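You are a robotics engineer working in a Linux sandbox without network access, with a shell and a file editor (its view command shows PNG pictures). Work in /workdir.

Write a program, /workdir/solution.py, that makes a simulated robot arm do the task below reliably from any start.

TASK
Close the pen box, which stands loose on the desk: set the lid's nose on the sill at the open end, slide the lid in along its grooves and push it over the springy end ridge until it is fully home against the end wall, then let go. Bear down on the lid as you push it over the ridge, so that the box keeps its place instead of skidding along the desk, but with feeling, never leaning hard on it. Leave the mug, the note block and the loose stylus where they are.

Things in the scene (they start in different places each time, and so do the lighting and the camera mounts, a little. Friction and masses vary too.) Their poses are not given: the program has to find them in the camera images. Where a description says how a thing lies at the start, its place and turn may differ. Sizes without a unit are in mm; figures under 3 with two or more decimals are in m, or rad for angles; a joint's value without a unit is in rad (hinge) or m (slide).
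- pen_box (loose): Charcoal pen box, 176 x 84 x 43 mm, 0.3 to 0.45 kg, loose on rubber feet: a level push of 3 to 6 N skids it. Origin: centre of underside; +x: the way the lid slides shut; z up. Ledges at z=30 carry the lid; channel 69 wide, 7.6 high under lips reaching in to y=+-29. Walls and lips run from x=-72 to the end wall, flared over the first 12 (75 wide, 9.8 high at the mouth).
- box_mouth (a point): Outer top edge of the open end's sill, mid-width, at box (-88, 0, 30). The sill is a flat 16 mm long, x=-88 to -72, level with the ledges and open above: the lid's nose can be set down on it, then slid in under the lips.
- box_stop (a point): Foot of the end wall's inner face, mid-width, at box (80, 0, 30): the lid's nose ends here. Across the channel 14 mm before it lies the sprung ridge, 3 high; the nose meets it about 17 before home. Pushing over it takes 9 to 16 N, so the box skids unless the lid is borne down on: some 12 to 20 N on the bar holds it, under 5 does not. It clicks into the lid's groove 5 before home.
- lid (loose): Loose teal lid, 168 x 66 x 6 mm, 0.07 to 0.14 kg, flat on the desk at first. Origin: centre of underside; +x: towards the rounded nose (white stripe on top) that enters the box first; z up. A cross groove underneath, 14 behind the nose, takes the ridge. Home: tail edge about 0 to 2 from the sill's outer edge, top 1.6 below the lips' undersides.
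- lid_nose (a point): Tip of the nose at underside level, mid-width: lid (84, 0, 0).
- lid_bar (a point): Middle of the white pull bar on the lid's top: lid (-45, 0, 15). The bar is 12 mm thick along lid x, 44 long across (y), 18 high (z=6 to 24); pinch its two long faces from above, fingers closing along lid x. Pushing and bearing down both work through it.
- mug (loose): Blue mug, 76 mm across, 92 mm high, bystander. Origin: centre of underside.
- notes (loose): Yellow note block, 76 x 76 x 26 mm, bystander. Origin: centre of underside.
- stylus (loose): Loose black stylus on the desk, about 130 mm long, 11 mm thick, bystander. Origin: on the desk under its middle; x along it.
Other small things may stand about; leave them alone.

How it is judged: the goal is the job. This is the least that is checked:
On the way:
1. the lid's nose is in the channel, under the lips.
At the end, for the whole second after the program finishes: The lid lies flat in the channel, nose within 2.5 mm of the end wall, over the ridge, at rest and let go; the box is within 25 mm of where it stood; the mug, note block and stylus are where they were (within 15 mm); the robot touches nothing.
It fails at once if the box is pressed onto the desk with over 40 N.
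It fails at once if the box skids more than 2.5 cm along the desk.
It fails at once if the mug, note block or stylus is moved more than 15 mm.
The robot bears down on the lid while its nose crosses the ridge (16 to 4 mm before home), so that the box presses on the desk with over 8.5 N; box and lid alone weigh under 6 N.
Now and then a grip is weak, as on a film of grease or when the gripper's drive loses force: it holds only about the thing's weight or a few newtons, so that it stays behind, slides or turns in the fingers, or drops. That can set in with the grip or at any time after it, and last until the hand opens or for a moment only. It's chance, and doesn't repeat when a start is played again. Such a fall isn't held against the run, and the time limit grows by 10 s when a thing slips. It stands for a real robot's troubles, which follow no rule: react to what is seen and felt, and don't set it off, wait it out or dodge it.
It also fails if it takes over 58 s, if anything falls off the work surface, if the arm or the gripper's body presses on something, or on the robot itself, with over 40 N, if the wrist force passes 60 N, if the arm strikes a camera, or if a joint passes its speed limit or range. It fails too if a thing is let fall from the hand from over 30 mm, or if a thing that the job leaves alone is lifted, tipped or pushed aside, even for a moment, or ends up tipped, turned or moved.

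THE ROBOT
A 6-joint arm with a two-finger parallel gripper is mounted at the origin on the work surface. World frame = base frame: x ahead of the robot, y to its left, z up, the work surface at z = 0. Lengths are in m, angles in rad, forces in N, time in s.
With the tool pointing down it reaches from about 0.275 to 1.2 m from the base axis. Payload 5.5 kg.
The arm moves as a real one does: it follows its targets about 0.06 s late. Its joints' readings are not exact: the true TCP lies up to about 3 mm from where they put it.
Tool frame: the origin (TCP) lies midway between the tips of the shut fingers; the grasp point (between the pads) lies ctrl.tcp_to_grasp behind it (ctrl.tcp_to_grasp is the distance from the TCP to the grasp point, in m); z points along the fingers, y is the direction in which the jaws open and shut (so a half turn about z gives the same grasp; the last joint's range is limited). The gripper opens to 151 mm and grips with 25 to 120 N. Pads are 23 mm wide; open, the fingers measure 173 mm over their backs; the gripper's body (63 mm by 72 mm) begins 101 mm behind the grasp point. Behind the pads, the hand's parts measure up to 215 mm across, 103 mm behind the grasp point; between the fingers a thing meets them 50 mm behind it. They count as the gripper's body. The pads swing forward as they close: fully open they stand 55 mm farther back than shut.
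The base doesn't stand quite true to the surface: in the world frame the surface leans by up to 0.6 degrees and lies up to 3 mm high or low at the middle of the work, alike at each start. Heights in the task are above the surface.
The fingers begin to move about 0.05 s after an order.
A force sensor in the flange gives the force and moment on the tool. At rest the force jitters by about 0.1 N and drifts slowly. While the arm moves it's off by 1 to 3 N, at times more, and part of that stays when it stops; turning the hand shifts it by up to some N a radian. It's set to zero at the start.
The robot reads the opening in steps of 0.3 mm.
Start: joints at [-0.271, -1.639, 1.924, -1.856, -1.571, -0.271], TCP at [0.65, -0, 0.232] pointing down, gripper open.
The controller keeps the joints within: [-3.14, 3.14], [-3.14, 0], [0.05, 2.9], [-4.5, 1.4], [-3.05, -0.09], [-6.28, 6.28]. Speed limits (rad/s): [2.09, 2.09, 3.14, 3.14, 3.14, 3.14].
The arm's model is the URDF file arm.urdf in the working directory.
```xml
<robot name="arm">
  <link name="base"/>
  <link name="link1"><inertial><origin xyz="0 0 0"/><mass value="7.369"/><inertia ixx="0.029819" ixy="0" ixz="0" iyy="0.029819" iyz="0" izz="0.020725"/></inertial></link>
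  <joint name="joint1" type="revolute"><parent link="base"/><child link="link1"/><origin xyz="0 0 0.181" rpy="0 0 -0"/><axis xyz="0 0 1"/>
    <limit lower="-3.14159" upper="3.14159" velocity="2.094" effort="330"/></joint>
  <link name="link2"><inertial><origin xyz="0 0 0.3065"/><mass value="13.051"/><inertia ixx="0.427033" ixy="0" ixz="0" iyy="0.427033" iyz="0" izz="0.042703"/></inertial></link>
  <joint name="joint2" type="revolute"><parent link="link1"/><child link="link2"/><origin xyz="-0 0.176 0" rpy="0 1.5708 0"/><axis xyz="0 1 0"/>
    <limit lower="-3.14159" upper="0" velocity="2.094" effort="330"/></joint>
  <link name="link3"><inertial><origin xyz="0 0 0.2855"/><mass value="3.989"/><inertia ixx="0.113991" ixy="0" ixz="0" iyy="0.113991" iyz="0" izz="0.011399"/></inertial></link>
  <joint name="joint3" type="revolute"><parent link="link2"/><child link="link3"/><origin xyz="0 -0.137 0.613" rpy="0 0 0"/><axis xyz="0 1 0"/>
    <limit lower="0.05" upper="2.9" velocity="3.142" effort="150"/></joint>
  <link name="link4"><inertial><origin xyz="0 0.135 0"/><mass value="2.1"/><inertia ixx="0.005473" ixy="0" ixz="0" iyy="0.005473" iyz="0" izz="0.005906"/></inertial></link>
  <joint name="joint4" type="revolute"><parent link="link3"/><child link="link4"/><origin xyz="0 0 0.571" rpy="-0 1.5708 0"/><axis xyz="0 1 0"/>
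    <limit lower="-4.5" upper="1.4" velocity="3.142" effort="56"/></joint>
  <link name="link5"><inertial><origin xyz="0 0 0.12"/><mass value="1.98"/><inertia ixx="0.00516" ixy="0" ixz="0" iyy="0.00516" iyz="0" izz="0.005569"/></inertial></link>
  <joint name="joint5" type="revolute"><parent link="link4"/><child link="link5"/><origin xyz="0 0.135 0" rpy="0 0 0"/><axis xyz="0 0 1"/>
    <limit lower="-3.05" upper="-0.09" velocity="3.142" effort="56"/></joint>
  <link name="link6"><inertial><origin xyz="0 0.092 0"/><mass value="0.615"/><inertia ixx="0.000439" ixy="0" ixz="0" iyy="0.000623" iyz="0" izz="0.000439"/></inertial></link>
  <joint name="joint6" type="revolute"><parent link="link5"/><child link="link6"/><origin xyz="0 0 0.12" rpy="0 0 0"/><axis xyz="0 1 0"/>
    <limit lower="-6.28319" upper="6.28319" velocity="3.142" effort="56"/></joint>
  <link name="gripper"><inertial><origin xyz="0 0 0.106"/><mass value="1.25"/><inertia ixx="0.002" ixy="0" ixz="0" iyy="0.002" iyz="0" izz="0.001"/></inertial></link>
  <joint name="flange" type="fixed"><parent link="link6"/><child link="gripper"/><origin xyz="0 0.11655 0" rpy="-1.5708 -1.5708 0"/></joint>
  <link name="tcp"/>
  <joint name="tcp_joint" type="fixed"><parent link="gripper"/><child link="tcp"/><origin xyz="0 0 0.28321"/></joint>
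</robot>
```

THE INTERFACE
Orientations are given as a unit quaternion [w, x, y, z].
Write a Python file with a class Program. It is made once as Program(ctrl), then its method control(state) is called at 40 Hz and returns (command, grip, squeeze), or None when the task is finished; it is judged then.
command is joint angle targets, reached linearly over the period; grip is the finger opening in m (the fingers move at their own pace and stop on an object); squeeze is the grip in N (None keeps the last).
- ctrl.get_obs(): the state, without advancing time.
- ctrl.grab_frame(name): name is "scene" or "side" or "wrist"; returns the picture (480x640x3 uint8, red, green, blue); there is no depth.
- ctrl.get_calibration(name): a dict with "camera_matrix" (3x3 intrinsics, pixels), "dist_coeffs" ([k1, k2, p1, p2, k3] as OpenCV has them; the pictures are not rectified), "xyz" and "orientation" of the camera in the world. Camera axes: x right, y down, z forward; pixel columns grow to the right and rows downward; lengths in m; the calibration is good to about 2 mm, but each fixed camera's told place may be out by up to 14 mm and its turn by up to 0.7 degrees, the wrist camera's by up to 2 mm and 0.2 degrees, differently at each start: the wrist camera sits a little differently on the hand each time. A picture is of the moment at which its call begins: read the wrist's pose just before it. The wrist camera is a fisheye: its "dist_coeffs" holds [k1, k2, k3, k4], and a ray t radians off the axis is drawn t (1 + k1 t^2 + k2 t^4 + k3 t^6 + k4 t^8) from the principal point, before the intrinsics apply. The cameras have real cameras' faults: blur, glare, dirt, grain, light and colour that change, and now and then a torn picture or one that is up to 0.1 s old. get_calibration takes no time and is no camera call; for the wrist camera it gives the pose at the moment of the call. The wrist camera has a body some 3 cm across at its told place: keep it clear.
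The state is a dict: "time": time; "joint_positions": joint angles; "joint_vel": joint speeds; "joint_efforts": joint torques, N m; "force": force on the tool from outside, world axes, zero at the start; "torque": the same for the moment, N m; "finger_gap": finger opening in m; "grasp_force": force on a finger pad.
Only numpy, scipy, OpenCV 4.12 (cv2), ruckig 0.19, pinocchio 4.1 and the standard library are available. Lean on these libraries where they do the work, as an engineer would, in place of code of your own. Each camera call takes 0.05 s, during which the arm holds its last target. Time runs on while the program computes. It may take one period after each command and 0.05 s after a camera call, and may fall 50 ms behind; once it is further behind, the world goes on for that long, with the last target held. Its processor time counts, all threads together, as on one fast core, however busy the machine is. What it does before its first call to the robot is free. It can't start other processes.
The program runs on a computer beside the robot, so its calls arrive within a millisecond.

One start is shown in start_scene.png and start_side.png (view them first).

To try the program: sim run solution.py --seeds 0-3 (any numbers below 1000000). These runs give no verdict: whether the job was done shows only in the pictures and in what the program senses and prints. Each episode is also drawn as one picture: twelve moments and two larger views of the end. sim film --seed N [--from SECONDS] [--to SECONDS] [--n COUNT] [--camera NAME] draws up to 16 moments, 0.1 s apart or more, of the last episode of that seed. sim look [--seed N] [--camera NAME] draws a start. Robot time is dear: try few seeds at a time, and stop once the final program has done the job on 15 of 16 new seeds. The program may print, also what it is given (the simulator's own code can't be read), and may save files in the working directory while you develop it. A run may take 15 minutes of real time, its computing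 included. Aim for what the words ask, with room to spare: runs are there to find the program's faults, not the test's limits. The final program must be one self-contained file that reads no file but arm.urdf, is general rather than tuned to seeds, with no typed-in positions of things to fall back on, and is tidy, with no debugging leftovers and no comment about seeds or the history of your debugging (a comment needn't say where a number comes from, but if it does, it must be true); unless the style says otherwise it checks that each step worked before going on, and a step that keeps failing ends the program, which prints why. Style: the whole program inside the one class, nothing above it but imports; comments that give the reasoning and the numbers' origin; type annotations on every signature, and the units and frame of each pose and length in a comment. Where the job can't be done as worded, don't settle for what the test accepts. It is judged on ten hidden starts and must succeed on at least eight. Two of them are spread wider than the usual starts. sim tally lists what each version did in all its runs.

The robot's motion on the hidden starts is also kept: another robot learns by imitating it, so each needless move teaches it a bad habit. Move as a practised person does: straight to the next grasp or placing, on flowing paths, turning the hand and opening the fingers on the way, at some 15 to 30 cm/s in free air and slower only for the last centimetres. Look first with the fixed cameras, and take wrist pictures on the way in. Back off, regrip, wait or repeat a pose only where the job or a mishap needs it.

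View /workdir/start_scene.png

View /workdir/start_side.png

```bash
cd /workdir; ls -la; sim --help; nproc; python3 -V; cat arm.urdf | head -5
```

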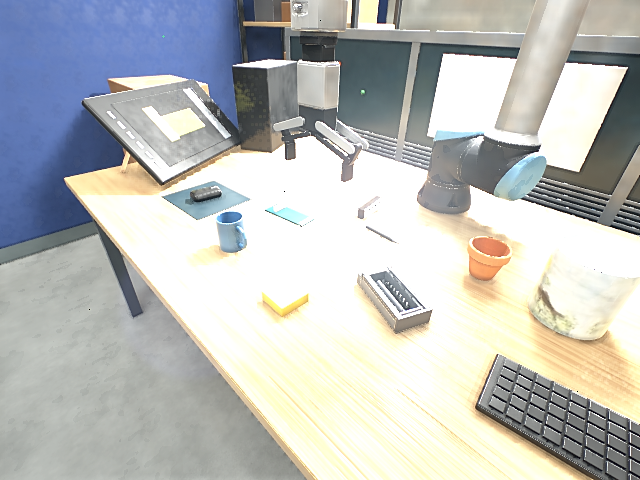

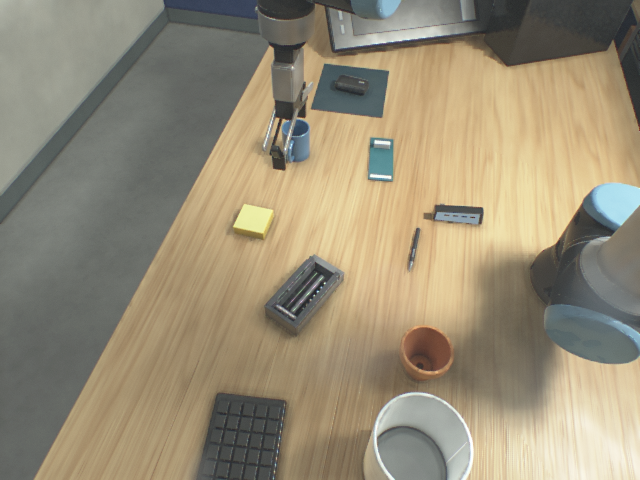

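```text
total 748
drwxr-xr-x  3 agent agent   4096 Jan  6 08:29 .
drwxr-xr-x 23 root  root    4096 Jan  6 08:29 ..
-rw-r--r--  1 agent agent   2863 Jan  1  1970 arm.urdf
drwxr-xr-x  2 agent agent   4096 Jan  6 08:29 pics
-rw-r--r--  1 agent agent 359225 Jan  1  1970 start_scene.png
-rw-r--r--  1 agent agent 386366 Jan  1  1970 start_side.png
usage: sim [-h] {run,look,film,tally} ...

positional arguments:
  {run,look,film,tally}

options:
  -h, --help            show this help message and exit
4
Python 3.13.15
<robot name="arm">
  <link name="base"/>
  <link name="link1"><inertial><origin xyz="0 0 0"/><mass value="7.369"/><inertia ixx="0.029819" ixy="0" ixz="0" iyy="0.029819" iyz="0" izz="0.020725"/></inertial></link>
  <joint name="joint1" type="revolute"><parent link="base"/><child link="link1"/><origin xyz="0 0 0.181" rpy="0 0 -0"/><axis xyz="0 0 1"/>
    <limit lower="-3.14159" upper="3.14159" velocity="2.094" effort="330"/></joint>
```

```bash
cd /workdir; ls pics; for c in run look film tally; do sim $c --help; done; python3 -c "import cv2,pinocchio,ruckig,scipy;print(cv2.__version__,scipy.__version__)"; python3 -c "import matplotlib; print('mpl')"; python3 -c "import mujoco"
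```

```text
usage: sim run [-h] [--seeds SEEDS] [--film] program

positional arguments:
  program

options:
  -h, --help     show this help message and exit
  --seeds SEEDS
  --film
usage: sim look [-h] [--seed SEED] [--camera CAMERA]

options:
  -h, --help       show this help message and exit
  --seed SEED
  --camera CAMERA
usage: sim film [-h] [--seed SEED] [--from START] [--to STOP] [--n N]
                [--camera CAMERA]

options:
  -h, --help       show this help message and exit
  --seed SEED
  --from START
  --to STOP
  --n N
  --camera CAMERA
usage: sim tally [-h] [program]

positional arguments:
  program

options:
  -h, --help  show this help message and exit
4.12.0 1.16.1
Traceback (most recent call last):
  File "<string>", line 1, in <module>
    import matplotlib; print('mpl')
    ^^^^^^^^^^^^^^^^^
ModuleNotFoundError: No module named 'matplotlib'
```

```bash
cd /workdir; for s in 1 2 3; do sim look --seed $s; done; sim look --seed 1 --camera wrist; ls -la pics
```

```text
picture: /workdir/pics/look_1.png
picture: /workdir/pics/look_2.png
picture: /workdir/pics/look_3.png
picture: /workdir/pics/look_4.png
total 1664
drwxr-xr-x 2 agent agent   4096 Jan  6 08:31 .
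drwxr-xr-x 3 agent agent   4096 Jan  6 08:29 ..
-rw-r--r-- 1 agent agent 480461 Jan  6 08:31 look_1.png
-rw-r--r-- 1 agent agent 410458 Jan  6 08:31 look_2.png
-rw-r--r-- 1 agent agent 417572 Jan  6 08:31 look_3.png
-rw-r--r-- 1 agent agent 379022 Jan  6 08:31 look_4.png
```

View /workdir/pics/look_1.png

View /workdir/pics/look_2.png

View /workdir/pics/look_4.png

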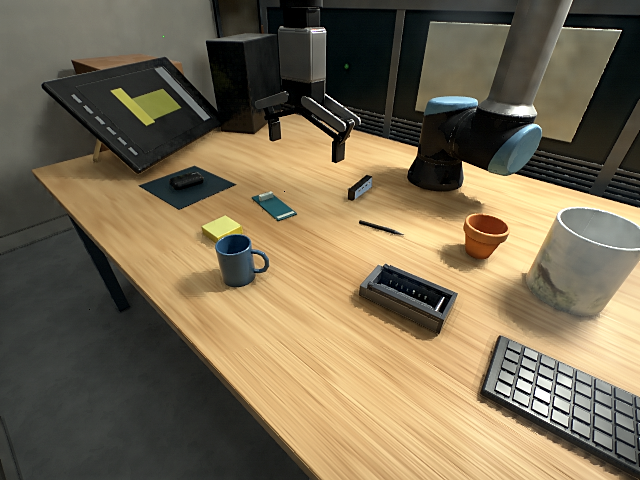

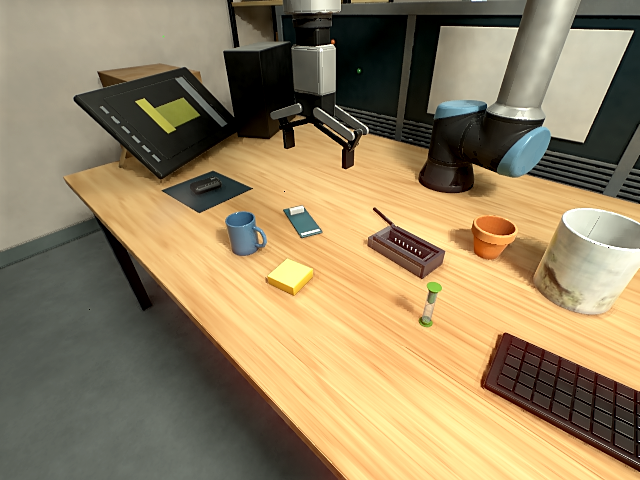

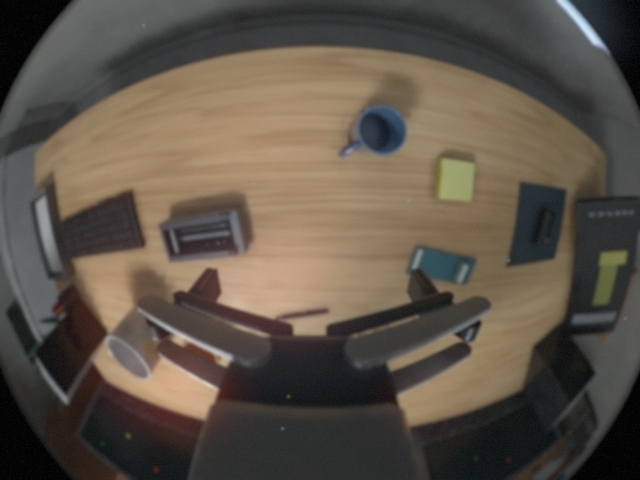

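```bash
cd /workdir; mkdir -p data dev; cat > dev/grab.py <<'E'
import numpy as np, pickle, os, time
class Program:
    def __init__(s, ctrl):
        s.c=ctrl
    def control(s, st):
        d={'st':st,'t2g':s.c.tcp_to_grasp}
        for n in ('scene','side','wrist'):
            d[n]=(s.c.get_calibration(n), s.c.grab_frame(n))
        print(st, s.c.tcp_to_grasp, [a for a in dir(s.c) if a[0]!='_'])
        for n in ('scene','side','wrist'): print(n,d[n][0])
        pickle.dump(d,open('data/start_%d.pkl'%time.time_ns(),'wb'))
        return None
E
time sim run dev/grab.py --seeds 0-1; ls data
```

```text
seed 0: ran (1.45 s)
  peaks (forces smoothed over 0.04 s; joint_speed as a share of its limit): {'wrist_N': 0.02, 'joint_speed': 0.0}
  printed:
    {'time': 0.0, 'joint_positions': array([-0.27102644, -1.63871451,  1.9242507 , -1.85628997, -1.5707999 ,
           -0.2710691 ]), 'joint_vel': array([ 1.15882913e-03, -6.66437594e-04, -2.41283267e-03, -1.05994409e-03,
           -1.98589264e-03, -7.93338975e-05]), 'joint_efforts': array([ 2.81366376e-01, -4.06180974e+01, -4.71725238e+01, -4.59837785e+00,
            7.25064625e-03,  2.51415534e-02]), 'force': array([0., 0., 0.]), 'torque': array([-2.74281192e-05, -3.85922400e-04,  2.33448473e-04]), 'grasp_force': 0.0, 'finger_gap': 0.15092} 0.018 ['MotionError', 'get_calibration', 'get_obs', 'grab_frame', 'tcp_to_grasp']
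    scene {'camera_matrix': array([[327.95555556,   0.        , 319.5       ],
           [  0.        , 327.95555556, 239.5       ],
           [  0.        ,   0.        ,   1.        ]]), 'dist_coeffs': array([-0.0058,  0.0002,  0.    ,  0.    ,  0.    ]), 'xyz': array([1.0700748 , 0.4344783 , 0.54477246]), 'orientation': array([-0.17875366,  0.34587845,  0.82506804, -0.40948498])}
    side {'camera_matrix': array([[489.59,   0.  , 316.41],
           [  0.  , 489.59, 217.19],
           [  0.  ,   0.  ,   1.  ]]), 'dist_coeffs': array([0., 0., 0., 0., 0.]), 'xyz': array([0.4371346 , 0.70027285, 0.89604485]), 'orientation': array([ 0.03343909, -0.11964454,  0.92783112, -0.35170503])}
    wrist {'camera_matrix': array([[255.42857143,   0.        , 319.5       ],
           [  0.        , 256.28571429, 239.5       ],
           [  0.        ,   0.        ,   1.        ]]), 'dist_coeffs': array([-0.0314, -0.0143,  0.    ,  0.    ]), 'xyz': array([ 0.74798833, -0.00461264,  0.45431553]), 'orientation': array([ 0.1300852 ,  0.69547593, -0.69468615, -0.12962341])}
seed 1: ran (1.45 s)
  peaks (forces smoothed over 0.04 s; joint_speed as a share of its limit): {'wrist_N': 0.02, 'joint_speed': 0.0}
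  printed:
    {'time': 0.0, 'joint_positions': array([-0.27099428, -1.63868504,  1.92420585, -1.85632198, -1.57079082,
           -0.27098404]), 'joint_vel': array([-0.00046213,  0.00047622, -0.00206711, -0.00018193,  0.00252473,
            0.00196594]), 'joint_efforts': array([  0.29499308, -40.70049802, -47.1414229 ,  -4.58904589,
             0.0766893 ,   0.05852325]), 'force': array([0., 0., 0.]), 'torque': array([0.00447306, 0.00298187, 0.0016855 ]), 'grasp_force': 0.0, 'finger_gap': 0.15092} 0.018 ['MotionError', 'get_calibration', 'get_obs', 'grab_frame', 'tcp_to_grasp']
    scene {'camera_matrix': array([[327.95555556,   0.        , 319.5       ],
           [  0.        , 327.95555556, 239.5       ],
           [  0.        ,   0.        ,   1.        ]]), 'dist_coeffs': array([-0.0058,  0.0002,  0.    ,  0.    ,  0.    ]), 'xyz': array([1.07663787, 0.41288968, 0.50040318]), 'orientation': array([-0.18579497,  0.35933954,  0.81516133, -0.41456885])}
    side {'camera_matrix': array([[489.59,   0.  , 316.41],
           [  0.  , 489.59, 217.19],
           [  0.  ,   0.  ,   1.  ]]), 'dist_coeffs': array([0., 0., 0., 0., 0.]), 'xyz': array([0.43660298, 0.71420334, 0.91242158]), 'orientation': array([ 0.04032154, -0.09628399,  0.93070185, -0.35056758])}
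    wrist {'camera_matrix': array([[255.42857143,   0.        , 319.5       ],
           [  0.        , 256.28571429, 239.5       ],
           [  0.        ,   0.        ,   1.        ]]), 'dist_coeffs': array([-0.0314, -0.0143,  0.    ,  0.    ]), 'xyz': array([ 0.74798837, -0.00461063,  0.45431415]), 'orientation': array([ 0.1300852 ,  0.69547593, -0.69468615, -0.12962341])}
2 run
start_1799224347613577089.pkl
start_1799224350110493785.pkl

real	0m13.744s
user	0m0.029s
sys	0m0.012s
```

```bash
cd /workdir; sed -i '/print(/d' dev/grab.py; sim run dev/grab.py --seeds 2-15 | grep -c ran; cat > dev/mont.py <<'E'
import pickle,glob,cv2,numpy as np
fs=sorted(glob.glob('data/start_*.pkl'))
D=[pickle.load(open(f,'rb')) for f in fs]
for n in ('side','scene','wrist'):
    ims=[cv2.resize(d[n][1][...,::-1],(480,360),interpolation=cv2.INTER_AREA) for d in D[:16]]
    cv2.imwrite(f'dev/m_{n}.png',np.vstack([np.hstack(ims[i:i+4]) for i in range(0,16,4)]))
E
python3 dev/mont.py
```

View /workdir/dev/m_side.png

View /workdir/dev/m_wrist.png

View /workdir/dev/m_scene.png

```text
14
```

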